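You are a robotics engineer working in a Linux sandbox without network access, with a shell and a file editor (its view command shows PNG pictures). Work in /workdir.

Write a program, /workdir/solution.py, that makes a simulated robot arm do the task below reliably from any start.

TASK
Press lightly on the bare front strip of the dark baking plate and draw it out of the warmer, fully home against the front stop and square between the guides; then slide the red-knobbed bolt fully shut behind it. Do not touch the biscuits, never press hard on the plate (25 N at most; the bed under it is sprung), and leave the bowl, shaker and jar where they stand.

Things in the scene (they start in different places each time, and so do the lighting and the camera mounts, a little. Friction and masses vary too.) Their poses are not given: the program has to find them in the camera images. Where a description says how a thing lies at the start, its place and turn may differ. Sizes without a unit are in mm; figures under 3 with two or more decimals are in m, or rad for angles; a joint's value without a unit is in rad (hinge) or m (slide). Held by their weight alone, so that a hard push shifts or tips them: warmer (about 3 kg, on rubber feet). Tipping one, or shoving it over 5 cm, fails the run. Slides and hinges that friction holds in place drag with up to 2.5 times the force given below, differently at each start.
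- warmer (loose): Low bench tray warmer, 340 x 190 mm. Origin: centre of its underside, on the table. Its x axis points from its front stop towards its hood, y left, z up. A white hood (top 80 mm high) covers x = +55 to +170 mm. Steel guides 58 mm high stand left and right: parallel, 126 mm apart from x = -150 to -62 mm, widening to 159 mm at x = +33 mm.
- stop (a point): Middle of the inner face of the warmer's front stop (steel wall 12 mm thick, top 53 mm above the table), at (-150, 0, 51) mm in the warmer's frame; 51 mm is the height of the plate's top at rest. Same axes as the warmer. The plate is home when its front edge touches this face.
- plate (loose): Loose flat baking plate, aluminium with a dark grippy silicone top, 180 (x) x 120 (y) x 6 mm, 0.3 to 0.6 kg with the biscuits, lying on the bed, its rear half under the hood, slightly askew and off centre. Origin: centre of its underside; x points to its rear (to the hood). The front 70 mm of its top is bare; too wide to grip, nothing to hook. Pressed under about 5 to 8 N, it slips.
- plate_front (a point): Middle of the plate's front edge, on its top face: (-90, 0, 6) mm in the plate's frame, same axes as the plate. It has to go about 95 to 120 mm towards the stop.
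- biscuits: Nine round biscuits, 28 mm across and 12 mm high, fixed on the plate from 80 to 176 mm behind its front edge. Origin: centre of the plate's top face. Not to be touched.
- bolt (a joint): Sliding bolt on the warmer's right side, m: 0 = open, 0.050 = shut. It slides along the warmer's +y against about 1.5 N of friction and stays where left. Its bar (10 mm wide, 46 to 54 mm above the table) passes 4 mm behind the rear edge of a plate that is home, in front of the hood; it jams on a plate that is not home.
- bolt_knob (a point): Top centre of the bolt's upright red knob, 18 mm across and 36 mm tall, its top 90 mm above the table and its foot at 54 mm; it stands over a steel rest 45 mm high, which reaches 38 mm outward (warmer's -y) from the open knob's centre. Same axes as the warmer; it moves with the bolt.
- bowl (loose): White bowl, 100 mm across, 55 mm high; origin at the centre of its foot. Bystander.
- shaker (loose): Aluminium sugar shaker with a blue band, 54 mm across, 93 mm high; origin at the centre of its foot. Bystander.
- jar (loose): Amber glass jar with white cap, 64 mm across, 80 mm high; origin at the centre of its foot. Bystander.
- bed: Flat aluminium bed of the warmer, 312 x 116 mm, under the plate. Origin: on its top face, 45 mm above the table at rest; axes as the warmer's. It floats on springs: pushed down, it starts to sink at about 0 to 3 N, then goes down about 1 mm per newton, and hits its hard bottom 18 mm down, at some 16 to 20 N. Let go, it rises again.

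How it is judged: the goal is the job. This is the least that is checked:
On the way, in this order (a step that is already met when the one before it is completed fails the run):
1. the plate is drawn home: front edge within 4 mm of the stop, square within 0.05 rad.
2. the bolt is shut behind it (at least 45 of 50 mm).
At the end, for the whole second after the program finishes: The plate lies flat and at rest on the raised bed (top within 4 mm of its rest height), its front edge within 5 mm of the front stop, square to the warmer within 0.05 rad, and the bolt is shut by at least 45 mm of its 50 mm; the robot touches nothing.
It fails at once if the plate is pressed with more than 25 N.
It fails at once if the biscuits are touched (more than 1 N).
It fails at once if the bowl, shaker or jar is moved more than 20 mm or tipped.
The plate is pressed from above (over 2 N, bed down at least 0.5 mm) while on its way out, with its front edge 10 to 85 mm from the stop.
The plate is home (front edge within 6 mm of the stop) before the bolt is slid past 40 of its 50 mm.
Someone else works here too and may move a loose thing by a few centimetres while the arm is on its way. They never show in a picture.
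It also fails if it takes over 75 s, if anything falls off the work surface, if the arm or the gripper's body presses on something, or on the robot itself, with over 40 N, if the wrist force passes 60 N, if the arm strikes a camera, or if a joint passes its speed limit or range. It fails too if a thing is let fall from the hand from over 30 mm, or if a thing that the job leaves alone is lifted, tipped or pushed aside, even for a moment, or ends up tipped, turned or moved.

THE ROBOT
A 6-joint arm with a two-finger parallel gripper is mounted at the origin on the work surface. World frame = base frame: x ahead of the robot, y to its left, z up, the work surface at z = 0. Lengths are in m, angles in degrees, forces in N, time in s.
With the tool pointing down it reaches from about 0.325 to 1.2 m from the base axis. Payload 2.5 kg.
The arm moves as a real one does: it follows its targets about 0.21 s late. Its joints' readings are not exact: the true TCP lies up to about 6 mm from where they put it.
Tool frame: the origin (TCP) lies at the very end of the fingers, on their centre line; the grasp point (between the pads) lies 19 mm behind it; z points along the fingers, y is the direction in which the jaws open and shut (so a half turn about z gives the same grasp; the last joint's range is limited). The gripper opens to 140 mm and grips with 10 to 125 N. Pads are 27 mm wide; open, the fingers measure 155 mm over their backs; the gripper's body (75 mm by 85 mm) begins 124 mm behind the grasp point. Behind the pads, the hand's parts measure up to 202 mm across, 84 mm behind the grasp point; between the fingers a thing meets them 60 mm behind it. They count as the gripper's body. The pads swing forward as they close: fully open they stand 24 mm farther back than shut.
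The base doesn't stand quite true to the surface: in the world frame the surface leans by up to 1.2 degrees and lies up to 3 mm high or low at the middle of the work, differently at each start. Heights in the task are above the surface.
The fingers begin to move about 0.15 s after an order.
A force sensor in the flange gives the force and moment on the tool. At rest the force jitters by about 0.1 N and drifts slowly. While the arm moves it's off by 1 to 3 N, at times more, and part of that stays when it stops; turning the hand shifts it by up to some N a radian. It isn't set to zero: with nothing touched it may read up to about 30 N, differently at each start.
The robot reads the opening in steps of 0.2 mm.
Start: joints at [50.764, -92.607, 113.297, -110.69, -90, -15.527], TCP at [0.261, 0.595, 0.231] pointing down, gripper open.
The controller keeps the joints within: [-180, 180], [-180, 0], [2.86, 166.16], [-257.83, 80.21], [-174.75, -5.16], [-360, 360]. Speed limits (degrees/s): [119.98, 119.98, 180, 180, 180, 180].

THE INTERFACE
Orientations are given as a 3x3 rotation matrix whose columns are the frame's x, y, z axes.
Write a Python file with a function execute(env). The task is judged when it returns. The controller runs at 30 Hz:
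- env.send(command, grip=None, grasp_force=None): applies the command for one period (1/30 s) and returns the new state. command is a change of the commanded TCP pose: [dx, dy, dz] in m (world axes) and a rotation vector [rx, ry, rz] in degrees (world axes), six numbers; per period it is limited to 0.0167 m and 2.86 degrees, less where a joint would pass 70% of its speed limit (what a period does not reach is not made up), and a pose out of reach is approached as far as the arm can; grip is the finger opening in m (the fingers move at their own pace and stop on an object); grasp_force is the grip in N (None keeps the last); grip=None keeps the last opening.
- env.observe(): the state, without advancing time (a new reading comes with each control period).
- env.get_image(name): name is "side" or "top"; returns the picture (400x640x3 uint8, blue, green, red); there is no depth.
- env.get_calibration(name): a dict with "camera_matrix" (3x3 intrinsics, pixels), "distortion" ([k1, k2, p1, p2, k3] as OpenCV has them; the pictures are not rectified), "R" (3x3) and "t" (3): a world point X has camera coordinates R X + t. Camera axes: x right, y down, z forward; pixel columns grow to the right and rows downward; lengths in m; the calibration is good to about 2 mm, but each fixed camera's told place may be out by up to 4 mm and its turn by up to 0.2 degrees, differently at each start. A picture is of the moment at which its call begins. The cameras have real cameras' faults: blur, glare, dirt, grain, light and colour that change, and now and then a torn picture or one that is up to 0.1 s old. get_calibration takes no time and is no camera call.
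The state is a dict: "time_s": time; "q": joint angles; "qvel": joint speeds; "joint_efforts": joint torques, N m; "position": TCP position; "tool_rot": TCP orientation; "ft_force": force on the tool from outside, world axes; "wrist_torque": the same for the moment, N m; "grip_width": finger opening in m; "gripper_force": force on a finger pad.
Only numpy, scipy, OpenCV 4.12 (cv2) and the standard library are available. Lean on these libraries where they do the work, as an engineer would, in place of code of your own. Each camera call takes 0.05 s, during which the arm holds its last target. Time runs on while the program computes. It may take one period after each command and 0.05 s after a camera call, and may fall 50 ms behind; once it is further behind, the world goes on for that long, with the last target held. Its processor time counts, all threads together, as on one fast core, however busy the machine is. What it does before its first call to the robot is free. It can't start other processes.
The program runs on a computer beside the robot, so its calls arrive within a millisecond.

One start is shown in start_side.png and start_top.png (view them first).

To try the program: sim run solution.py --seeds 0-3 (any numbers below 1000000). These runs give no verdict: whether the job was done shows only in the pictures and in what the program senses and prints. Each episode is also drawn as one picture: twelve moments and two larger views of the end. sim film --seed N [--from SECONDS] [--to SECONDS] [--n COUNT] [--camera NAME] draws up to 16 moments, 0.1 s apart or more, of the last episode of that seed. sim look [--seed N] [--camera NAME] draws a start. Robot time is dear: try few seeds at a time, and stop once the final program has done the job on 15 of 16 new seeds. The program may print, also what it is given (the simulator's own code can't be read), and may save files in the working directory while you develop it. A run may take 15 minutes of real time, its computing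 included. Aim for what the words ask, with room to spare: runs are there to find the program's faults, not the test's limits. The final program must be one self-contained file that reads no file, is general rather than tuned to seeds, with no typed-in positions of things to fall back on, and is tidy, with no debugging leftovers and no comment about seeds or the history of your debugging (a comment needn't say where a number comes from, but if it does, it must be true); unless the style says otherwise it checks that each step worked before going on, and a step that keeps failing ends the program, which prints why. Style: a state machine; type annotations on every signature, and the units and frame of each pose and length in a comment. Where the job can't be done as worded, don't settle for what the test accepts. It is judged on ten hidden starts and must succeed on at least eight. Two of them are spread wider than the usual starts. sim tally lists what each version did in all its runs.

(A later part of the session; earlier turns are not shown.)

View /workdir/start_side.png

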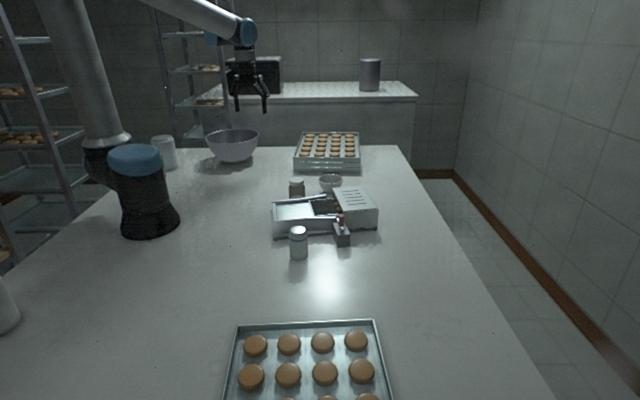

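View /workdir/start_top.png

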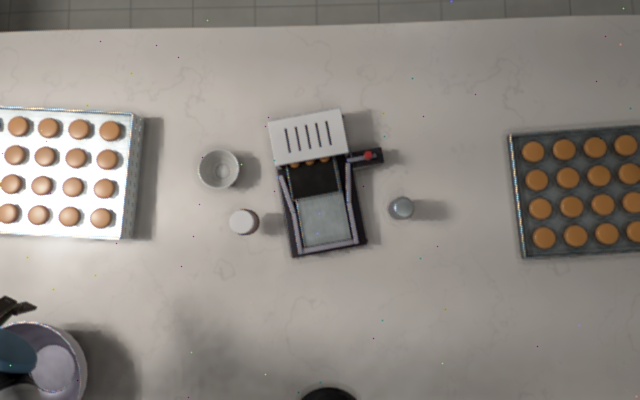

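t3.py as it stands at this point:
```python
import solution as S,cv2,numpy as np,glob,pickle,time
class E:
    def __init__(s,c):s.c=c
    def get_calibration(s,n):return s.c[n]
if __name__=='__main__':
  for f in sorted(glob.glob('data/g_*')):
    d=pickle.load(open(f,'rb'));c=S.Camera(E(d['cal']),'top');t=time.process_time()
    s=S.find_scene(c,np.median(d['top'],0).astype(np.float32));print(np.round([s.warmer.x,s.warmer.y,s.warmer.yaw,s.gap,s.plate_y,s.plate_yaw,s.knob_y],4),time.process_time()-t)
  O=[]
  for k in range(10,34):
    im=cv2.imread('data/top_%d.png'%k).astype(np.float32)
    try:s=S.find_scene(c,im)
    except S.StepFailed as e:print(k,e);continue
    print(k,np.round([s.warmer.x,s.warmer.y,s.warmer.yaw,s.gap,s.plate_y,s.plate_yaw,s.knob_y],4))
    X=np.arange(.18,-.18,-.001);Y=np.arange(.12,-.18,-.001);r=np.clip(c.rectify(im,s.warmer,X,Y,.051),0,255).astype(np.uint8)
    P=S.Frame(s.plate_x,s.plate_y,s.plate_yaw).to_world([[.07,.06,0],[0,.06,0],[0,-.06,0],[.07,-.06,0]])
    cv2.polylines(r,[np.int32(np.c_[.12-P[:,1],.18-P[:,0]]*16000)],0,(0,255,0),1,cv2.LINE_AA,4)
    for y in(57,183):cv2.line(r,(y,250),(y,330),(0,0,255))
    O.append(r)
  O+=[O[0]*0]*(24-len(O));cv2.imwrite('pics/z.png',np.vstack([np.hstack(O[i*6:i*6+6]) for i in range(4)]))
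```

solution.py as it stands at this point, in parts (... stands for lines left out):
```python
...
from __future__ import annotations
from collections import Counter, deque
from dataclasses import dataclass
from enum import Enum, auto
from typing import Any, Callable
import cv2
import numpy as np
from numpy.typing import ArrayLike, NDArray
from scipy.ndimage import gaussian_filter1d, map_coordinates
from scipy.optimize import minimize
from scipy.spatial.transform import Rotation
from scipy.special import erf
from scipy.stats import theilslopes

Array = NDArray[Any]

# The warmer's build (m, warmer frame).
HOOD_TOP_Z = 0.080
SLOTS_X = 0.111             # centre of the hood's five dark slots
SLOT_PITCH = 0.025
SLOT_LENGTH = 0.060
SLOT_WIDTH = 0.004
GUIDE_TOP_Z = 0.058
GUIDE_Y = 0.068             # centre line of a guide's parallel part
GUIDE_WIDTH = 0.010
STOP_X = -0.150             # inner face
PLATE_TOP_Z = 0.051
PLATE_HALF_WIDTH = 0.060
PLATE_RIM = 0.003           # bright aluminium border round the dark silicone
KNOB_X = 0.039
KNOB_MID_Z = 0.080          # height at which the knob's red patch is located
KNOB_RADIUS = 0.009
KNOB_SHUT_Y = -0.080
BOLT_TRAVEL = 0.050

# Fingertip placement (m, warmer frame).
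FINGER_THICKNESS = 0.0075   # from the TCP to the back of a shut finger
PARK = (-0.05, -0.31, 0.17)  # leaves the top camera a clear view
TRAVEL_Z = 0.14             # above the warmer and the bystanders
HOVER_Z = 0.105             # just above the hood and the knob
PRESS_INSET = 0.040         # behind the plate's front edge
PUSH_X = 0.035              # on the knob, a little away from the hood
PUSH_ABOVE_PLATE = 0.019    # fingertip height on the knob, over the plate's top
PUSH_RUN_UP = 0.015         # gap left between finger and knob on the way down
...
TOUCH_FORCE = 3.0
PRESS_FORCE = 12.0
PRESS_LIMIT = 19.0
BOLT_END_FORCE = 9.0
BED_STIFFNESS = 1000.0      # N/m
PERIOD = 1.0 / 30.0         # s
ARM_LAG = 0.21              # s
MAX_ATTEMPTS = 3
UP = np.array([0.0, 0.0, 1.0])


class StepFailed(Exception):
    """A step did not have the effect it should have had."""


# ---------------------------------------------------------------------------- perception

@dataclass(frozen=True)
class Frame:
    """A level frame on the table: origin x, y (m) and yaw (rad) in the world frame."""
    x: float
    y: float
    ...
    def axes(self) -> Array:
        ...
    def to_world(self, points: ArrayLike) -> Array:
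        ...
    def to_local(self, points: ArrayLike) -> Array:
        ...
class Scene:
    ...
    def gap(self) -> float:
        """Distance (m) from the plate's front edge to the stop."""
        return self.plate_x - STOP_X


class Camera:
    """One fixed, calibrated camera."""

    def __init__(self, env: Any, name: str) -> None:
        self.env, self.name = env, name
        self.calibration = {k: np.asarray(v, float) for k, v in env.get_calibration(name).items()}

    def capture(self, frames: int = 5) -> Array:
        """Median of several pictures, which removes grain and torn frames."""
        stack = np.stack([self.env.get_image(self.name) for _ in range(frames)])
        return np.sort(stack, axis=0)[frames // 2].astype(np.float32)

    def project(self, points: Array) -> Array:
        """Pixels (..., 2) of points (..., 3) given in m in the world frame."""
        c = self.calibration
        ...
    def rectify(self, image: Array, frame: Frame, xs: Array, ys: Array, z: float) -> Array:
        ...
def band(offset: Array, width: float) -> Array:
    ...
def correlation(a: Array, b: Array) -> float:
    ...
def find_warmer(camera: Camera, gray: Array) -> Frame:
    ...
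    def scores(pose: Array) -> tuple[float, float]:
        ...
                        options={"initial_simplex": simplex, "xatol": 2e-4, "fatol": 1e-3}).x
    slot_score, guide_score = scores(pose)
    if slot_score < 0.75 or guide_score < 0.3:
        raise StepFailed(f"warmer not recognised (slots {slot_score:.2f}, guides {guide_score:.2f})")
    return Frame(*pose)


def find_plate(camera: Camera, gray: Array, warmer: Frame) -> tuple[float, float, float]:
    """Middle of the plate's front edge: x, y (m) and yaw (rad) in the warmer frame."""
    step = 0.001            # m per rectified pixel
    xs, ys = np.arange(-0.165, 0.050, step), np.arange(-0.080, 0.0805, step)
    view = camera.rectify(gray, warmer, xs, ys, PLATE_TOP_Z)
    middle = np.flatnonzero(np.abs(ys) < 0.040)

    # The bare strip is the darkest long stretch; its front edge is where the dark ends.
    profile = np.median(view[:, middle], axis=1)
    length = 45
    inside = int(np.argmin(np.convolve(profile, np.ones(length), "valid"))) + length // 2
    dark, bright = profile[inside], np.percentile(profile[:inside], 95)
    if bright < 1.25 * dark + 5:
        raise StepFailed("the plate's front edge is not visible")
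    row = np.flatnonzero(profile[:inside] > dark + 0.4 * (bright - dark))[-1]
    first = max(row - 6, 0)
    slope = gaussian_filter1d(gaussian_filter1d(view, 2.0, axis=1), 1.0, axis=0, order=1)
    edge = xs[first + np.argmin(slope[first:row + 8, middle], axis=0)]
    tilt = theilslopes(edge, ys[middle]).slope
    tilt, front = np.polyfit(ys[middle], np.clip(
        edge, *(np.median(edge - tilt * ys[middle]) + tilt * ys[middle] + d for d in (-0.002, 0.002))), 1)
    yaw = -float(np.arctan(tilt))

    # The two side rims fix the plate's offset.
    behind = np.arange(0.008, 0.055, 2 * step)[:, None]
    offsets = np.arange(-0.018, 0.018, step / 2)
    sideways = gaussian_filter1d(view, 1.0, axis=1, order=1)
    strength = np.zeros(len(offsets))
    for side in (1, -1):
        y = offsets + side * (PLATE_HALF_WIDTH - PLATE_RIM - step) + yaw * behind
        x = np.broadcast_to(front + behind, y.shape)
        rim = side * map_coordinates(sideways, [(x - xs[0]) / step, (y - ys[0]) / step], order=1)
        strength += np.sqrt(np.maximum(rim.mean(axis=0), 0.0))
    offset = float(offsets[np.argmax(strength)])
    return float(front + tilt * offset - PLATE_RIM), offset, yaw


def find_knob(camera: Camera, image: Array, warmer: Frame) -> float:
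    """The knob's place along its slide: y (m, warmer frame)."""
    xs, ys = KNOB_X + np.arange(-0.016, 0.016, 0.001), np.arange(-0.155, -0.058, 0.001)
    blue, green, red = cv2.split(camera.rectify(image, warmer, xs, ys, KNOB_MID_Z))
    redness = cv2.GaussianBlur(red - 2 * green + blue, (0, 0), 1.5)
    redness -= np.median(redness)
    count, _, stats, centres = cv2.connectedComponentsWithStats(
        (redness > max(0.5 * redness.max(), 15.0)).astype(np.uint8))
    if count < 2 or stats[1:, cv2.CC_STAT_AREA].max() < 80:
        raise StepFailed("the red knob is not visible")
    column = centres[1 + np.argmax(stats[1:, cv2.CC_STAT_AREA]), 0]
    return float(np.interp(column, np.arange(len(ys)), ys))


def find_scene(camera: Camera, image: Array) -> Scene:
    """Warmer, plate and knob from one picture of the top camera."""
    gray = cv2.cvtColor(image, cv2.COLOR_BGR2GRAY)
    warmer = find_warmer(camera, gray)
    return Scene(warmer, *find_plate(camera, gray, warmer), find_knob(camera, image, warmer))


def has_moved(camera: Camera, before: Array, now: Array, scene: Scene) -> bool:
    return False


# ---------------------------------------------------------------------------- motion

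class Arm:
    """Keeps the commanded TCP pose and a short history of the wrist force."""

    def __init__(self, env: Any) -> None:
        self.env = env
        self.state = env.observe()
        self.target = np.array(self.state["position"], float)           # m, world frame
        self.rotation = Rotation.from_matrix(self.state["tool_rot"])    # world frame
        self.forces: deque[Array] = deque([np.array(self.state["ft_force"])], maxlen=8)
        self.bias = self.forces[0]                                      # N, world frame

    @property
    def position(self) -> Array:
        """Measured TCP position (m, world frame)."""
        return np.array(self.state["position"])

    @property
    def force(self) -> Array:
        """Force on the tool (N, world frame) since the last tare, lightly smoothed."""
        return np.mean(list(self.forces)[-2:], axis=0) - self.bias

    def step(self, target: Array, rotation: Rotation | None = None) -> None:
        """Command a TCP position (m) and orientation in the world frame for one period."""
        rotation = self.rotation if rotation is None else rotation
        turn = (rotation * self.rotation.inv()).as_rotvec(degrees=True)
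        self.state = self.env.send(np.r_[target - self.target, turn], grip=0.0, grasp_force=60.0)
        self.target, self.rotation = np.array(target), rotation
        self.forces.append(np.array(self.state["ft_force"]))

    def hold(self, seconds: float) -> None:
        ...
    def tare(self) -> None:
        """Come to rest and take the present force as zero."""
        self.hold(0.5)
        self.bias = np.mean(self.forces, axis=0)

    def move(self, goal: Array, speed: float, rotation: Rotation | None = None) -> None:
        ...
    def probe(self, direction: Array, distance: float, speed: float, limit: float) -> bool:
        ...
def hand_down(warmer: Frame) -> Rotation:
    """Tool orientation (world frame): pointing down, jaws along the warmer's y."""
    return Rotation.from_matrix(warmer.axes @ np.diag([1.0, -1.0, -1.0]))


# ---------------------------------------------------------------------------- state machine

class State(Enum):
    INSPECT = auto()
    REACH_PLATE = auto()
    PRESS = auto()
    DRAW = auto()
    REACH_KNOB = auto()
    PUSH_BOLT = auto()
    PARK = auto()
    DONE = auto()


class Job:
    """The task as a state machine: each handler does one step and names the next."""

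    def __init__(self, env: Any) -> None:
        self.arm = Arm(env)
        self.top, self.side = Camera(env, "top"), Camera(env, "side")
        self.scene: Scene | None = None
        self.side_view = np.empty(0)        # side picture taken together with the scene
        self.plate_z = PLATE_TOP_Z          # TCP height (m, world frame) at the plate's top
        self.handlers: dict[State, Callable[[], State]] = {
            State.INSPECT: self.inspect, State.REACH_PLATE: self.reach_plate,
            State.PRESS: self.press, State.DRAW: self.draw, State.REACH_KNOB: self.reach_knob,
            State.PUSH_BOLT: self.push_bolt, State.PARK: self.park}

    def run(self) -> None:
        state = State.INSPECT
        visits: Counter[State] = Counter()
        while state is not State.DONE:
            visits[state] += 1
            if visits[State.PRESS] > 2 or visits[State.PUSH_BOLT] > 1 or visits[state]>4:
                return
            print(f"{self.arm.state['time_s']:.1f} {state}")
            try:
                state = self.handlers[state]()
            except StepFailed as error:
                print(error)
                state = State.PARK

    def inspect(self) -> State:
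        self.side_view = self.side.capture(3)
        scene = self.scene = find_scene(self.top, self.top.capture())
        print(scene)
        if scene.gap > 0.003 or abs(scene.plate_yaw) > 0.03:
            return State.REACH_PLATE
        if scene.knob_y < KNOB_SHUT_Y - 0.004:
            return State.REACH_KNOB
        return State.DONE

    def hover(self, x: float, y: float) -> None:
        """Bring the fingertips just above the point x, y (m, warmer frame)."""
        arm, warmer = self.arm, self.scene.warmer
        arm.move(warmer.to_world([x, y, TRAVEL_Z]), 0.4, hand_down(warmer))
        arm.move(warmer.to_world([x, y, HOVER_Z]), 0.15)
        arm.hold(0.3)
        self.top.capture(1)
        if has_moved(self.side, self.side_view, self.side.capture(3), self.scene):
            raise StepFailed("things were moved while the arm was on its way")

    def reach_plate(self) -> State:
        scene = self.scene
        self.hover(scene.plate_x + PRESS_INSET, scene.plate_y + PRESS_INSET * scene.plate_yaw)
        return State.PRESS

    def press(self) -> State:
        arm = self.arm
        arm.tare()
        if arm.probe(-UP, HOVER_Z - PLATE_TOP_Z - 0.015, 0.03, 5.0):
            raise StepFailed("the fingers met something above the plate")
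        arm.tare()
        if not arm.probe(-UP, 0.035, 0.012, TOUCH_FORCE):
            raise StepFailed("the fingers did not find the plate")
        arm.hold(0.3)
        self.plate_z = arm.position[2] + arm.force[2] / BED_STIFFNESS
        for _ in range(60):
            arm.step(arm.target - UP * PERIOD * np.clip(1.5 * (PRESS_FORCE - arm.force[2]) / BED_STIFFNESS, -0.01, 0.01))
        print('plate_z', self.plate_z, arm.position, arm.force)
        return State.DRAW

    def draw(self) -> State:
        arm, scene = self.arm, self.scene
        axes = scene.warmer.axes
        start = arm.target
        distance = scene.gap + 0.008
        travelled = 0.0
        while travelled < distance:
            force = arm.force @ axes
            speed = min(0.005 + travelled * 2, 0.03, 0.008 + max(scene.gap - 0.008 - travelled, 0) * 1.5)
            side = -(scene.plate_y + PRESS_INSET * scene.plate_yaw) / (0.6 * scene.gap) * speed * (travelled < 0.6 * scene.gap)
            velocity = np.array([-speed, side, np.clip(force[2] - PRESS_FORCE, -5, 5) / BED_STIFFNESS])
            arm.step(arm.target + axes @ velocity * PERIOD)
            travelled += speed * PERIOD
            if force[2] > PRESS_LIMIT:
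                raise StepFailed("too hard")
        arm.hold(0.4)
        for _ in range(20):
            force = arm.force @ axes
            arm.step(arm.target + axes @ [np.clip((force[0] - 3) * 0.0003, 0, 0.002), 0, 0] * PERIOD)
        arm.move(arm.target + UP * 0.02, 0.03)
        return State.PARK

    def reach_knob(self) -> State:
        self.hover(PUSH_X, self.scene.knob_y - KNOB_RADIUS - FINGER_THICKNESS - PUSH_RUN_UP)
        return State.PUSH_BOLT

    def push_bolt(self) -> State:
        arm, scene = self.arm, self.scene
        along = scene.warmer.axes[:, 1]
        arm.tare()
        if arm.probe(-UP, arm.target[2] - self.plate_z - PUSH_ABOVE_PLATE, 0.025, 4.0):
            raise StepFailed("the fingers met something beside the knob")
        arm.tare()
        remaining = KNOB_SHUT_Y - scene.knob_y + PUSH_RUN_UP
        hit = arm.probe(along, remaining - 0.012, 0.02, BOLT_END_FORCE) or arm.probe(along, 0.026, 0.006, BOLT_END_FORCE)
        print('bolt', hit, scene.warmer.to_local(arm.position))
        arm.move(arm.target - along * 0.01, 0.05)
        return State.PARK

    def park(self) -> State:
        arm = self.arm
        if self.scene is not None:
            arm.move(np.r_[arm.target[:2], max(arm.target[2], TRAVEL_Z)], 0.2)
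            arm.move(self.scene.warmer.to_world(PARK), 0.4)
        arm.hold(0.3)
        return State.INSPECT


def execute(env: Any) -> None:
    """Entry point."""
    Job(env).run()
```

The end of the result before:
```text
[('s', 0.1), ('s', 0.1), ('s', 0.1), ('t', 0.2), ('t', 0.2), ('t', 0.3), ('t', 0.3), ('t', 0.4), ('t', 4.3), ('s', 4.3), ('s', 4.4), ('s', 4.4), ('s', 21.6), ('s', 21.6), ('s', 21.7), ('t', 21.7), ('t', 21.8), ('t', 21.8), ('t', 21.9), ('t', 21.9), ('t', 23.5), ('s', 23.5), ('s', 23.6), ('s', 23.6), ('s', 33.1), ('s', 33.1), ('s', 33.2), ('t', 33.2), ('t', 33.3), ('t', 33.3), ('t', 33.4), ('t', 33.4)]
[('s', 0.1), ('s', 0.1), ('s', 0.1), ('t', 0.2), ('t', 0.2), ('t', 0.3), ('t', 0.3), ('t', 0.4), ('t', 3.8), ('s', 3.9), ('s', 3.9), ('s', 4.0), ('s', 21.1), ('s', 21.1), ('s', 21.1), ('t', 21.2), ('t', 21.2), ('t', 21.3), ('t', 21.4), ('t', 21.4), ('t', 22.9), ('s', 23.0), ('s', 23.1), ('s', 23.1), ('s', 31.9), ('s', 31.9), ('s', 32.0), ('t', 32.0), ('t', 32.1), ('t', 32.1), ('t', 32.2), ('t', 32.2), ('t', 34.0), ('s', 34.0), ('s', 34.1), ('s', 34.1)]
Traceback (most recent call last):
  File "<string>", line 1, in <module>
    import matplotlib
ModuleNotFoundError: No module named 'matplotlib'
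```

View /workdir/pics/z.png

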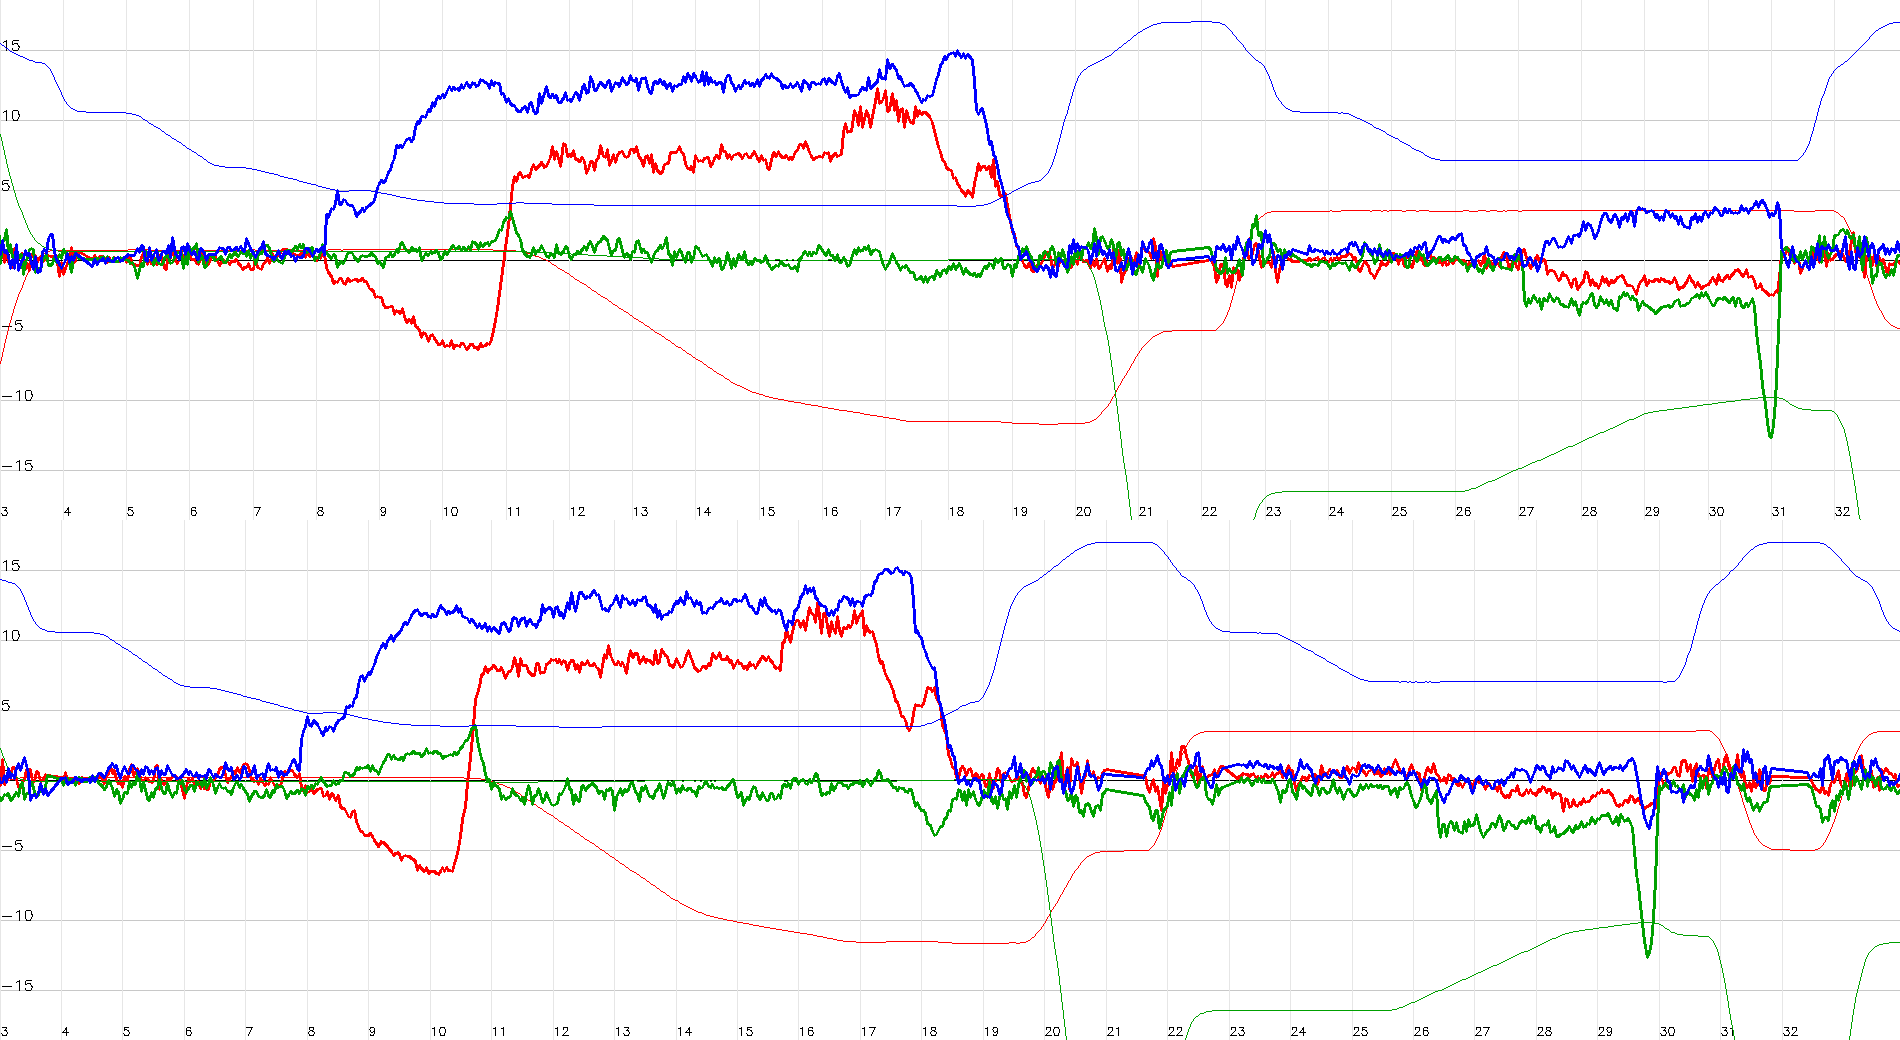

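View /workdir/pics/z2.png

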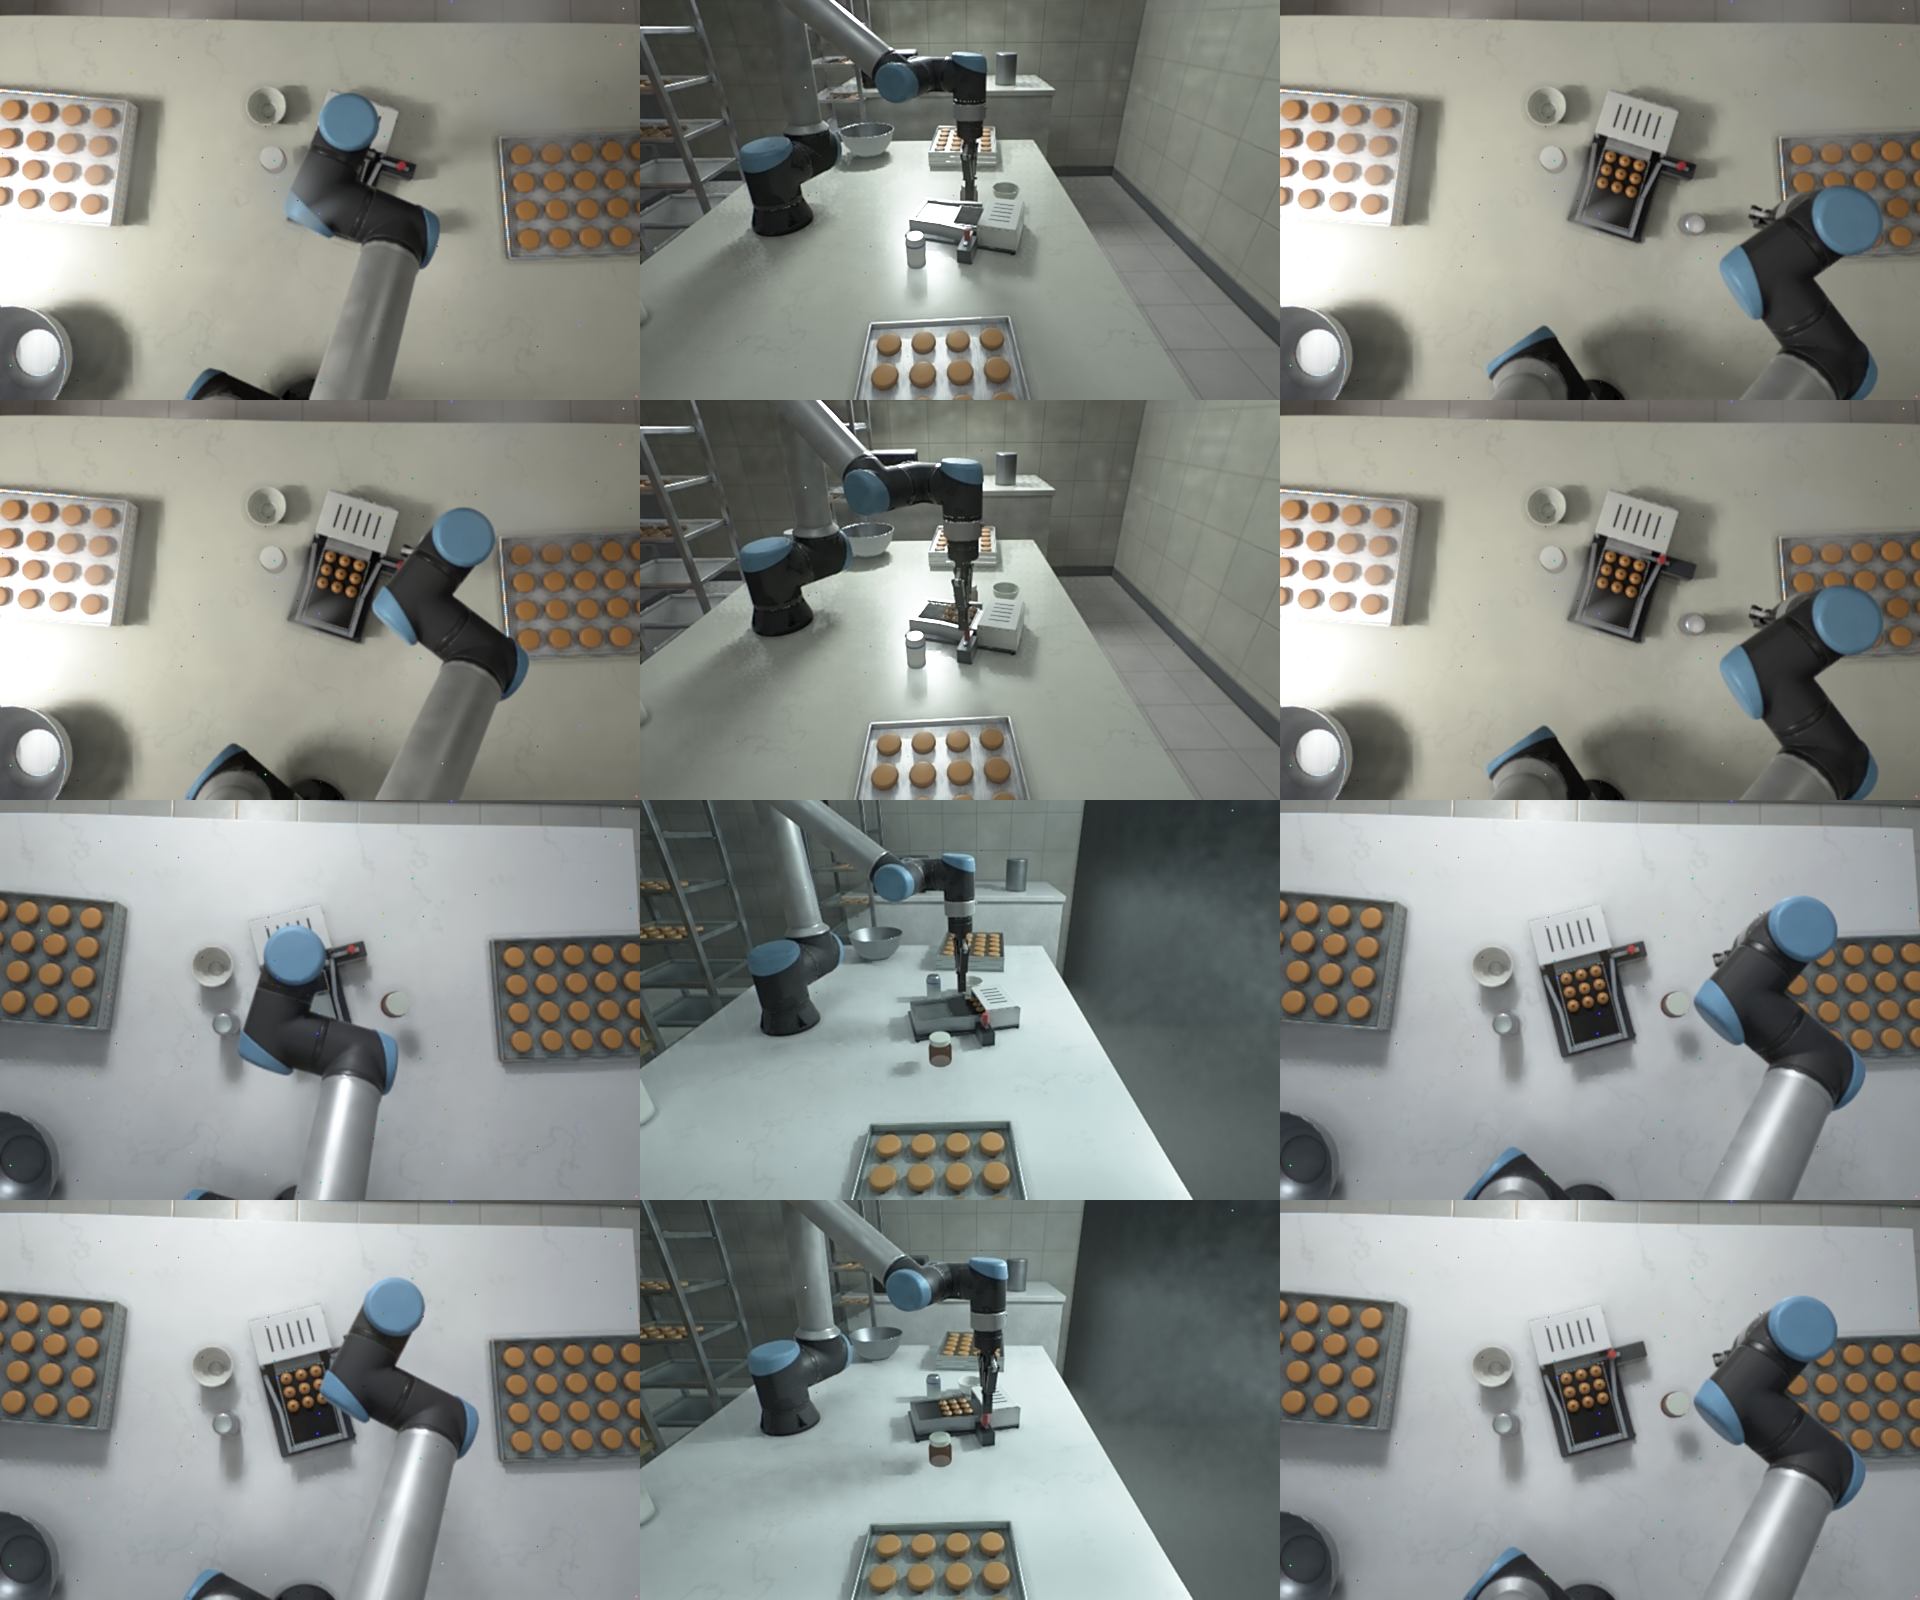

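```bash
cd /workdir; python3 - <<'E'
s=open('solution.py').read()
s=s.replace("from scipy.stats import theilslopes\n","")
s=s.replace("STOP_X = -0.150             # inner face\n","STOP_X = -0.150             # inner face\nSTOP_THICKNESS = 0.012\n")
s=s.replace("KNOB_SHUT_Y = -0.080\nBOLT_TRAVEL = 0.050\n","KNOB_SHUT_Y = -0.084\n")
a=s.index("# Fingertip placement");b=s.index("# ---------------------------------------------------------------------------- perception")
s=s[:a]+'''# Fingertip placement (m, warmer frame unless noted).
FINGER_THICKNESS = 0.0075   # from the TCP to the back of a shut finger
PARK_OFFSET = (-0.14, -0.35, 0.19)  # from the warmer's origin, world axes; clear of both views
TRAVEL_Z = 0.140            # above the warmer and the bystanders
HOVER_Z = 0.108             # just above the hood and the knob
PRESS_INSET = 0.040         # behind the plate's front edge
OVERDRAW = 0.008            # travel beyond the stop, which squares the plate against it
PUSH_ABOVE_PLATE = 0.019    # fingertip height on the knob, over the plate's top
PUSH_RUN_UP = 0.016         # gap left between finger and knob on the way down

# Forces (N).
TOUCH_FORCE = 3.0
OBSTACLE_FORCE = 5.0
PRESS_FORCES = (12.5, 14.0, 15.0)   # for the first and for later draws
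PRESS_LIMIT = 19.0
BOLT_END_FORCE = 8.0
GRIP_FORCE = 60.0

# What counts as done, as seen from above.
HOME_GAP = 0.0025           # m
HOME_SKEW = 0.03            # rad
SHUT_SHORTFALL = 0.003      # m

BED_STIFFNESS = 1000.0      # N/m
PERIOD = 1.0 / 30.0         # s
ARM_LAG = 0.21              # s
TIME_LIMIT = 75.0           # s
MAX_FAILURES = 3            # of any one step
UP = np.array([0.0, 0.0, 1.0])


class StepFailed(Exception):
    """A step did not have the effect it should have had."""


'''+s[b:]
s=s.replace('''        return self.plate_x - STOP_X

''','''        return self.plate_x - STOP_X

    @property
    def plate_is_home(self) -> bool:
        return self.gap < HOME_GAP and abs(self.plate_yaw) < HOME_SKEW

    @property
    def bolt_shortfall(self) -> float:
        """Distance (m) that the bolt still has to slide."""
        return KNOB_SHUT_Y - self.knob_y

    def matches(self, other: Scene) -> bool:
        """Whether the plate's front edge and the knob lie where they lie in the other scene."""
        mine, theirs = (s.warmer.to_world([[s.plate_x, s.plate_y, 0.0], [KNOB_X, s.knob_y, 0.0]])
                        for s in (self, other))
        return bool(np.abs(mine - theirs).max() < 0.003)

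''',1)
a=s.index("def find_plate");b=s.index("def find_knob")
s=s[:a]+'''def find_plate(camera: Camera, gray: Array, warmer: Frame) -> tuple[float, float, float]:
    """Middle of the plate's front edge: x, y (m) and yaw (rad) in the warmer frame."""
    step = 0.001            # m per rectified pixel
    xs, ys = np.arange(-0.175, 0.050, step), np.arange(-0.085, 0.085, step)
    view = camera.rectify(gray, warmer, xs, ys, PLATE_TOP_Z)
    gradients = [gaussian_filter1d(view, 1.0, axis=axis, order=1) for axis in (0, 1)]

    def rise(axis: int, x: Array, y: Array) -> Array:
        """Mean brightening along a warmer axis over lines of points x, y (m; last array axis)."""
        rows, columns = np.broadcast_arrays((x - xs[0]) / step, (y - ys[0]) / step)
        return map_coordinates(gradients[axis], [rows, columns], order=1).mean(axis=-1)

    # The bare strip is the darkest long stretch down the middle.
    across = np.arange(-0.044, 0.045, 2 * step)
    profile = np.median(view[:, np.abs(ys) < 0.040], axis=1)
    length = 45             # rectified pixels
    inside = int(np.argmin(np.convolve(profile, np.ones(length), "valid"))) + length // 2
    dark, bright = profile[inside], np.percentile(profile[:inside], 95)
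    if bright < 1.2 * dark + 5:
        raise StepFailed("the plate's front edge is not visible")
    rough = xs[np.flatnonzero(profile[:inside] > dark + 0.4 * (bright - dark))[-1]]

    # Its front edge is the line along which the picture darkens most.
    fronts, yaws = rough + np.arange(-0.005, 0.005, step / 4), np.arange(-0.2, 0.2, 0.004)
    darkening = -rise(0, fronts[:, None, None] - yaws[:, None] * across, across)
    i, j = np.unravel_index(np.argmax(darkening), darkening.shape)
    front, yaw = fronts[i], yaws[j]

    # The two side rims fix its offset.
    behind, offsets = np.arange(0.008, 0.055, 2 * step), np.arange(-0.018, 0.018, step / 2)
    centre_lines = offsets[:, None] + yaw * behind
    rims = [side * rise(1, front + behind, centre_lines + side * (PLATE_HALF_WIDTH - PLATE_RIM))
            for side in (1, -1)]
    offset = offsets[np.argmax(np.sqrt(np.maximum(rims, 0.0)).sum(axis=0))]

    # Measuring from the stop's outer edge cancels the camera's scale error in the gap.
    shifts = np.arange(-0.004, 0.004, step / 4)
    shift = shifts[np.argmax(rise(0, STOP_X - STOP_THICKNESS + shifts[:, None], across))]
    return float(front - yaw * offset - PLATE_RIM - shift), float(offset), float(yaw)


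'''+s[b:]
a=s.index("def has_moved");b=s.index("# ---------------------------------------------------------------------------- motion")
s=s[:a]+'''def has_moved(camera: Camera, before: Array, now: Array, scene: Scene) -> bool:
    """Whether the warmer or the plate has shifted between two pictures of the side camera."""
    landmarks = [                           # m, warmer frame
        (SLOTS_X + 0.015, 0.0, HOOD_TOP_Z), (0.165, -0.090, 0.050), (KNOB_X, -0.165, 0.030),
        (STOP_X, -GUIDE_Y, 0.040), (scene.plate_x - 0.010, scene.plate_y, PLATE_TOP_Z)]
    half, reach = 10, 22                    # pixels: half a patch, and the search radius
    before, now = (cv2.GaussianBlur(image, (0, 0), 0.8) for image in (before, now))
    confirmed = 0
    for pixel in camera.project(scene.warmer.to_world(landmarks)).round().tolist():
        patch = cv2.getRectSubPix(before, (2 * half + 1,) * 2, pixel)
        window = cv2.getRectSubPix(now, (2 * (half + reach) + 1,) * 2, pixel)
        match = cv2.matchTemplate(window, patch, cv2.TM_CCOEFF_NORMED)
        in_place = match[reach - 1:reach + 2, reach - 1:reach + 2].max()
        print('   lm %.2f %.2f'%(in_place,match.max()),end='')
        if match.max() > max(0.85, in_place + 0.06):
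            return True
        confirmed += in_place > 0.8
    print()
    return confirmed < 2


'''+s[b:]
s=s.replace("self.state = self.env.send(np.r_[target - self.target, turn], grip=0.0, grasp_force=60.0)","self.state = self.env.send(np.r_[target - self.target, turn], 0.0, GRIP_FORCE)".replace("0.0, GRIP_FORCE","\n                                   grip=0.0, grasp_force=GRIP_FORCE").replace(", \n",",\n"))
s=s.replace('''        self.hold(0.5)
''','''        self.hold(0.4)
''').replace("maxlen=8","maxlen=6")
a=s.index("class State(Enum)")
s=s[:a]+'''class State(Enum):
    LOCATE = auto()
    REACH_PLATE = auto()
    PRESS = auto()
    DRAW = auto()
    CHECK_PLATE = auto()
    REACH_KNOB = auto()
    PUSH_BOLT = auto()
    CHECK_BOLT = auto()
    DONE = auto()


# Time (s) from the start of a step until the hand is parked again.
TIME_NEEDED = {State.REACH_PLATE: 22.0, State.REACH_KNOB: 15.0}


class Job:
    """The task as a state machine: each handler does one step and names the next.

    A step that fails raises StepFailed; the arm then parks and the scene is located afresh.
    """

    scene: Scene            # the latest look from above
    side_view: Array        # the side camera's picture of that scene

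    def __init__(self, env: Any) -> None:
        self.arm = Arm(env)
        self.top, self.side = Camera(env, "top"), Camera(env, "side")
        self.park_position = self.arm.target    # m, world frame
        self.plate_z = PLATE_TOP_Z              # TCP height at the plate's top (m, world frame)
        self.draws = 0
        self.bolt_jammed = False
        self.side_alarm = False                 # the side camera has just reported a move
        self.trust_side = True
        self.handlers: dict[State, Callable[[], State]] = {
            State.LOCATE: self.locate, State.REACH_PLATE: self.reach_plate,
            State.PRESS: self.press, State.DRAW: self.draw, State.CHECK_PLATE: self.check_plate,
            State.REACH_KNOB: self.reach_knob, State.PUSH_BOLT: self.push_bolt,
            State.CHECK_BOLT: self.check_bolt}

    def run(self) -> None:
        """Step through the states until the job is done or has to be given up."""
        state = State.LOCATE
        failures: Counter[State] = Counter()
        while state is not State.DONE:
            if self.arm.state["time_s"] + TIME_NEEDED.get(state, 0.0) > TIME_LIMIT:
                print(f"Giving up: too little time is left for {state.name}.")
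                return
            try:
                state = self.handlers[state]()
            except StepFailed as error:
                print(f"{state.name} failed: {error}.")
                self.park()
                failures[state] += 1
                if failures[state] >= MAX_FAILURES:
                    print(f"Giving up: {state.name} keeps failing.")
                    return
                state = State.LOCATE
        print("Done: the plate is home and the bolt is shut.")

    def park(self) -> None:
        """Lift the hand and take it out of the cameras' way."""
        arm = self.arm
        if np.linalg.norm(arm.target - self.park_position) > 0.001:
            arm.move(np.r_[arm.target[:2], max(arm.target[2], TRAVEL_Z)], 0.2)
            arm.move(self.park_position, 0.5)
        arm.hold(0.3)

    def look(self) -> Scene:
        """Measure the scene, with the hand parked."""
        self.side_view = self.side.capture(3)
        self.scene = find_scene(self.top, self.top.capture(5))
        print(self.arm.state['time_s'], np.round([self.scene.warmer.x,self.scene.warmer.y,self.scene.warmer.yaw],4), np.round([self.scene.gap*1e3,self.scene.plate_y*1e3,self.scene.plate_yaw,self.scene.knob_y*1e3],3).tolist())
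        return self.scene

    def check_unmoved(self) -> None:
        """Fail if the side camera shows that things have been moved since the last look."""
        if self.trust_side and has_moved(self.side, self.side_view, self.side.capture(3),
                                         self.scene):
            self.side_alarm = True
            raise StepFailed("something seems to have been moved")

    def hover(self, x: float, y: float) -> None:
        """Bring the fingertips just above the point x, y (m, warmer frame)."""
        arm, warmer = self.arm, self.scene.warmer
        self.park_position = np.array([warmer.x, warmer.y, 0.0]) + PARK_OFFSET
        arm.move(warmer.to_world([x, y, TRAVEL_Z]), 0.45, hand_down(warmer))
        arm.move(warmer.to_world([x, y, HOVER_Z]), 0.15)
        arm.hold(0.2)
        if np.linalg.norm(arm.position - arm.target) > 0.005:
            raise StepFailed("the arm did not reach its target")
        self.check_unmoved()

    def lower_to(self, z: float) -> None:
        """Lower the fingertips through free space to the height z (m, world frame)."""
        arm = self.arm
        arm.tare()
        if arm.probe(-UP, arm.target[2] - z, 0.025, OBSTACLE_FORCE):
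            raise StepFailed("the fingers met an obstacle on the way down")
        self.check_unmoved()
        arm.tare()

    def locate(self) -> State:
        """Look, and choose the step that is due."""
        earlier = self.scene if self.side_alarm else None
        scene = self.look()
        # A false alarm, such as from the arm's shadow, would only repeat on the next approach.
        self.trust_side = earlier is None or not scene.matches(earlier)
        self.side_alarm = False
        if self.draws == 0 or self.bolt_jammed or not scene.plate_is_home:
            return State.REACH_PLATE
        return State.REACH_KNOB

    def reach_plate(self) -> State:
        """Bring the fingertips close above the middle of the bare strip."""
        scene = self.scene
        self.hover(scene.plate_x + PRESS_INSET, scene.plate_y + PRESS_INSET * scene.plate_yaw)
        self.lower_to(PLATE_TOP_Z + 0.016)
        return State.PRESS

    @property
    def press_force(self) -> float:
        """Force (N) to hold on the plate in the present draw."""
        return PRESS_FORCES[min(self.draws, len(PRESS_FORCES) - 1)]

    def press_speed(self) -> float:
        """Upward speed (m/s) that brings the force on the plate towards the wanted one."""
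        force = self.arm.force[2]
        if force > PRESS_LIMIT:
            raise StepFailed(f"the force on the plate rose to {force:.0f} N")
        return float(np.clip(1.2 * (force - self.press_force) / BED_STIFFNESS, -0.008, 0.008))

    def press(self) -> State:
        """Feel for the plate and sink it on its springs."""
        arm = self.arm
        if not arm.probe(-UP, 0.032, 0.012, TOUCH_FORCE):
            raise StepFailed("the fingers did not find the plate")
        touch_z = arm.position[2]
        for _ in range(round(2.0 / PERIOD)):
            arm.step(arm.target + UP * self.press_speed() * PERIOD)
        if touch_z - arm.position[2] < 0.003 or arm.force[2] < self.press_force - 3.0:
            raise StepFailed("what the fingers press on does not yield like the sprung bed")
        self.plate_z = touch_z + 0.001
        return State.DRAW

    def draw(self) -> State:
        """Drag the plate onto the warmer's centre line and against the stop, then let it rise."""
        arm, scene = self.arm, self.scene
        axes = scene.warmer.axes
        off_centre = scene.plate_y + PRESS_INSET * scene.plate_yaw      # m, warmer frame
        centring_run = 0.035                                            # m
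        travelled = 0.0                                                 # m
        while travelled < scene.gap + OVERDRAW:
            to_stop = scene.gap - travelled
            speed = min(0.006 + 3.0 * travelled, 0.035, 0.008 + 1.5 * max(to_stop - 0.005, 0.0))
            if travelled < centring_run:
                sideways = -off_centre / centring_run * speed
            else:
                guide_force = arm.force @ axes[:, 1]
                sideways = 0.0005 * (guide_force - np.clip(guide_force, -1.5, 1.5))
            arm.step(arm.target + axes @ [-speed, sideways, self.press_speed()] * PERIOD)
            travelled += speed * PERIOD
        arm.hold(0.2)
        arm.move(np.r_[arm.target[:2], self.plate_z + 0.006], 0.025)
        self.draws += 1
        self.bolt_jammed = False
        return State.CHECK_PLATE

    def check_plate(self) -> State:
        """Confirm from above that the plate is home and square."""
        self.park()
        self.trust_side = True
        scene = self.look()
        report = f"gap {scene.gap * 1000:.1f} mm, skew {scene.plate_yaw:.3f} rad"
        if not scene.plate_is_home:
            raise StepFailed(f"the plate is not home ({report})")
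        print(f"The plate is home ({report}).")
        return State.REACH_KNOB

    def reach_knob(self) -> State:
        """Lower the fingertips on the outer side of the knob."""
        self.hover(KNOB_X, self.scene.knob_y - KNOB_RADIUS - FINGER_THICKNESS - PUSH_RUN_UP)
        self.lower_to(self.plate_z + PUSH_ABOVE_PLATE)
        return State.PUSH_BOLT

    def push_bolt(self) -> State:
        """Push the knob until the bolt meets its end, slowly over the last stretch."""
        arm, along = self.arm, self.scene.warmer.axes[:, 1]
        margin = 0.012      # m, either side of the expected end
        fast_run = max(PUSH_RUN_UP + self.scene.bolt_shortfall - margin, 0.0)
        stopped = (arm.probe(along, fast_run, 0.018, BOLT_END_FORCE)
                   or arm.probe(along, 2 * margin, 0.005, BOLT_END_FORCE))
        print('end', self.scene.warmer.to_local(arm.position))
        arm.move(arm.target - along * 0.008, 0.05)
        if not stopped:
            raise StepFailed("the bolt's end stop was not felt")
        return State.CHECK_BOLT

    def check_bolt(self) -> State:
        """Confirm from above that the bolt is shut."""
        self.park()
        shortfall = self.look().bolt_shortfall
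        if shortfall > SHUT_SHORTFALL:
            # The bar meets the side of a plate that is not home long before its end.
            self.bolt_jammed = shortfall > 0.012
            raise StepFailed(f"the bolt is {shortfall * 1000:.1f} mm short of shut")
        print(f"The bolt is at its end stop (knob seen {shortfall * 1000:+.1f} mm short of it).")
        return State.DONE


def execute(env: Any) -> None:
    """Entry point."""
    Job(env).run()
'''
open('solution.py','w').write(s)
E
python3 t3.py 2>&1| head -12; cat > t4.py <<'E'
import solution as S,cv2,numpy as np,glob,pickle,sys,itertools
from t3 import E
O=[]
for f in sys.argv[1:]:
    L=pickle.load(open(f,'rb'));c=S.Camera(E(L['cal']),'top');cs=S.Camera(E(L['cal']),'side')
    G=[(k,[i for _,_,i in g]) for k,g in itertools.groupby(L['im'],lambda x:x[0])]
    for k,g in G:
        if k=='top' and len(g)==5:
            im=np.median(g,0).astype(np.float32);s=S.find_scene(c,im);print(f[-9:],np.round([s.gap*1e3,s.plate_y*1e3,s.plate_yaw,s.knob_y*1e3],3).tolist())
    X=np.arange(.08,-.18,-.0005);Y=np.arange(.09,-.12,-.0005);O.append(np.clip(c.rectify(im,s.warmer,X,Y,.051)*1.3,0,255).astype(np.uint8))
O+=[O[0]*0]*(-len(O)%4);cv2.imwrite('pics/z2.png',np.vstack([np.hstack(O[i:i+4]) for i in range(0,len(O),4)]))
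E
python3 t4.py data/r_*; mkdir -p old; mv data/r_* old/; cat solution.py rec.txt > dev.py; sim run dev.py --seeds 2-7
```

```text
[ 5.745e-01  2.070e-02  2.678e-01  1.105e-01 -5.000e-04 -1.200e-02
 -1.334e-01] 0.98516962
[ 0.591   0.0257  0.0526  0.1074  0.0025 -0.04   -0.1288] 1.2882807440000006
[ 0.607  -0.0699 -0.2893  0.1171  0.005   0.024  -0.134 ] 1.096474507
[ 0.6055 -0.1295 -0.2416  0.115   0.009  -0.056  -0.1303] 1.058455178
10 [ 0.5478 -0.0843  0.0995  0.1104  0.004  -0.028  -0.1281]
11 [ 0.5624 -0.0526  0.1943  0.1255 -0.007  -0.036  -0.1246]
12 [ 0.6335  0.1625 -0.2073  0.1118  0.     -0.048  -0.1299]
13 [ 0.5967  0.0964  0.084   0.118  -0.0035 -0.012  -0.1317]
14 [ 0.5477 -0.1208  0.2101  0.1122  0.0155  0.036  -0.1277]
15 [ 0.5775  0.0433 -0.2416  0.114  -0.002  -0.024  -0.1262]
16 [ 5.871e-01 -7.100e-03 -4.830e-02  1.150e-01 -5.000e-04  3.200e-02
00079.pkl [1.524, -1.5, 0.016, -83.924]
seed 2: ran (34.6 s, 0.4 s of it while the program computed)
  peaks (forces smoothed over 0.04 s; joint_speed as a share of its limit): {'wrist_N': 16.36, 'joint_speed': 0.43}
  printed:
    0.0 [ 0.6055 -0.1295 -0.2418] [115.004, 9.0, -0.056, -130.28]
       lm 1.00 1.00   lm 1.00 1.00   lm 0.98 0.98   lm 1.00 1.00   lm 1.00 1.00
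       lm 1.00 1.00   lm 1.00 1.00   lm 0.97 0.97   lm 1.00 1.00   lm 1.00 1.00
    19.95 [ 0.6055 -0.1294 -0.2419] [2.0, -2.0, 0.0, -130.326]
    The plate is home (gap 2.0 mm, skew 0.000 rad).
       lm 0.99 0.99   lm 0.97 0.97   lm 0.94 0.94   lm 0.32 0.71   lm 0.82 0.82
       lm 0.99 0.99   lm 0.98 0.98   lm 0.95 0.95   lm 0.32 0.73   lm 0.82 0.82
    end [ 0.03917302 -0.09873387  0.06578131]
    32.7333 [ 0.6055 -0.1295 -0.2414] [2.482, -1.5, -0.012, -83.414]
    The bolt is at its end stop (knob seen -0.6 mm short of it).
    Done: the plate is home and the bolt is shut.
    /workdir/data/r_16575040027.pkl
seed 3: ran (34.5 s, 0.4 s of it while the program computed)
  peaks (forces smoothed over 0.04 s; joint_speed as a share of its limit): {'wrist_N': 16.59, 'joint_speed': 0.41}
  printed:
    0.0 [0.591  0.0257 0.0523] [107.35, 2.5, -0.04, -128.861]
       lm 0.97 0.97   lm 1.00 1.00   lm 0.99 0.99   lm 1.00 1.00   lm 0.99 0.99
       lm 0.97 0.97   lm 1.00 1.00   lm 1.00 1.00   lm 1.00 1.00   lm 0.99 0.99
    19.175 [0.5909 0.0257 0.0523] [1.0, -1.0, 0.0, -128.766]
    The plate is home (gap 1.0 mm, skew 0.000 rad).
       lm 0.95 0.95   lm 1.00 1.00   lm 0.95 0.95   lm 0.74 0.74   lm 0.44 0.52
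       lm 0.95 0.95   lm 1.00 1.00   lm 0.94 0.94   lm 0.74 0.74   lm 0.44 0.54
    end [ 0.03904759 -0.09568882  0.06651223]
    32.6667 [0.5909 0.0257 0.0526] [1.0, -1.0, 0.0, -84.224]
    The bolt is at its end stop (knob seen +0.2 mm short of it).
    Done: the plate is home and the bolt is shut.
    /workdir/data/r_16572248296.pkl
seed 4: ran (33.3 s, 0.47 s of it while the program computed)
  peaks (forces smoothed over 0.04 s; joint_speed as a share of its limit): {'wrist_N': 16.87, 'joint_speed': 0.41}
  printed:
    0.0 [ 0.5944  0.0121 -0.2527] [114.06, 1.5, -0.04, -128.767]
       lm 0.99 0.99   lm 1.00 1.00   lm 0.98 0.98   lm 1.00 1.00   lm 0.99 0.99
       lm 0.99 0.99   lm 1.00 1.00   lm 0.96 0.96   lm 1.00 1.00   lm 0.99 0.99
    19.0 [ 0.5944  0.0122 -0.2535] [1.0, 0.5, 0.0, -128.793]
    The plate is home (gap 1.0 mm, skew 0.000 rad).
       lm 0.97 0.97   lm 0.99 0.99   lm 0.97 0.97   lm 0.40 0.62   lm 0.85 0.85
       lm 0.98 0.98   lm 0.99 0.99   lm 0.95 0.95   lm 0.39 0.61   lm 0.85 0.85
    end [ 0.03881727 -0.09919615  0.06949836]
    31.425 [ 0.5946  0.0125 -0.2524] [1.0, 1.0, 0.0, -83.851]
    The bolt is at its end stop (knob seen -0.1 mm short of it).
    Done: the plate is home and the bolt is shut.
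    /workdir/data/r_16581748312.pkl
seed 5: ran (34.41 s, 0.51 s of it while the program computed)
  peaks (forces smoothed over 0.04 s; joint_speed as a share of its limit): {'wrist_N': 16.58, 'joint_speed': 0.4}
  printed:
    0.0 [ 0.6371 -0.0436 -0.1302] [107.182, 3.5, -0.052, -132.438]
       lm 1.00 1.00   lm 1.00 1.00   lm 0.99 0.99   lm 0.96 0.96   lm 0.99 0.99
       lm 1.00 1.00   lm 1.00 1.00   lm 0.99 0.99   lm 0.96 0.96   lm 0.97 0.97
    19.3583 [ 0.6371 -0.0435 -0.131 ] [2.0, -2.0, 0.0, -132.617]
    The plate is home (gap 2.0 mm, skew 0.000 rad).
       lm 0.99 0.99   lm 1.00 1.00   lm 0.97 0.97   lm -0.04 0.47   lm 0.22 0.38
       lm 0.99 0.99   lm 1.00 1.00   lm 0.96 0.96   lm -0.03 0.47   lm 0.22 0.33
    end [ 0.03914229 -0.0980296   0.06580072]
    32.45 [ 0.6372 -0.0433 -0.1307] [2.0, -2.0, 0.0, -84.106]
    The bolt is at its end stop (knob seen +0.1 mm short of it).
    Done: the plate is home and the bolt is shut.
    /workdir/data/r_16578332422.pkl
seed 6: ran (34.12 s, 0.28 s of it while the program computed)
  peaks (forces smoothed over 0.04 s; joint_speed as a share of its limit): {'wrist_N': 17.09, 'joint_speed': 0.42}
  printed:
    0.0 [ 0.5956 -0.0687 -0.0708] [119.58, 4.0, -0.02, -133.611]
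       lm 0.98 0.98   lm 0.98 0.98   lm 1.00 1.00   lm 0.99 0.99   lm 1.00 1.00
       lm 0.89 0.89   lm 0.95 0.95   lm 0.99 0.99   lm 0.98 0.98   lm 1.00 1.00
    19.2667 [ 0.596  -0.0688 -0.071 ] [1.0, -2.0, 0.0, -133.33]
    The plate is home (gap 1.0 mm, skew 0.000 rad).
       lm 0.96 0.96   lm 0.95 0.95   lm 0.99 0.99   lm 0.90 0.90   lm 0.98 0.98
       lm 0.98 0.98   lm 0.95 0.95   lm 0.99 0.99   lm 0.90 0.90   lm 0.98 0.98
    end [ 0.03903697 -0.09754607  0.06980709]
    32.3083 [ 0.596  -0.0685 -0.0708] [1.0, -2.0, 0.0, -84.53]
    The bolt is at its end stop (knob seen +0.5 mm short of it).
    Done: the plate is home and the bolt is shut.
    /workdir/data/r_16669986998.pkl
seed 7: ran (33.79 s, 0.36 s of it while the program computed)
  peaks (forces smoothed over 0.04 s; joint_speed as a share of its limit): {'wrist_N': 16.47, 'joint_speed': 0.43}
  printed:
    0.0 [ 0.5761  0.0342 -0.1627] [110.642, 3.0, 0.036, -133.752]
       lm 0.99 0.99   lm 1.00 1.00   lm 0.98 0.98   lm 1.00 1.00   lm 1.00 1.00
       lm 0.99 0.99   lm 1.00 1.00   lm 0.97 0.97   lm 1.00 1.00   lm 1.00 1.00
    18.8917 [ 0.5759  0.0344 -0.164 ] [1.0, -2.0, 0.0, -133.907]
    The plate is home (gap 1.0 mm, skew 0.000 rad).
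       lm 0.99 0.99   lm 1.00 1.00   lm 0.99 0.99   lm 0.55 0.55   lm 0.70 0.70
       lm 0.97 0.97   lm 1.00 1.00   lm 0.99 0.99   lm 0.55 0.55   lm 0.70 0.70
    end [ 0.03917574 -0.09750891  0.06990216]
    31.95 [ 0.576   0.0348 -0.1649] [1.0, -3.0, 0.0, -84.546]
    The bolt is at its end stop (knob seen +0.5 mm short of it).
    Done: the plate is home and the bolt is shut.
    /workdir/data/r_16670377264.pkl
seed 2 drawn, picture: /workdir/pics/film_12_2.png
seed 3 drawn, picture: /workdir/pics/film_12_3.png
seed 4 drawn, picture: /workdir/pics/film_12_4.png
seed 5 drawn, picture: /workdir/pics/film_12_5.png
seed 6 drawn, picture: /workdir/pics/film_12_6.png
seed 7 drawn, picture: /workdir/pics/film_12_7.png
6 run
```

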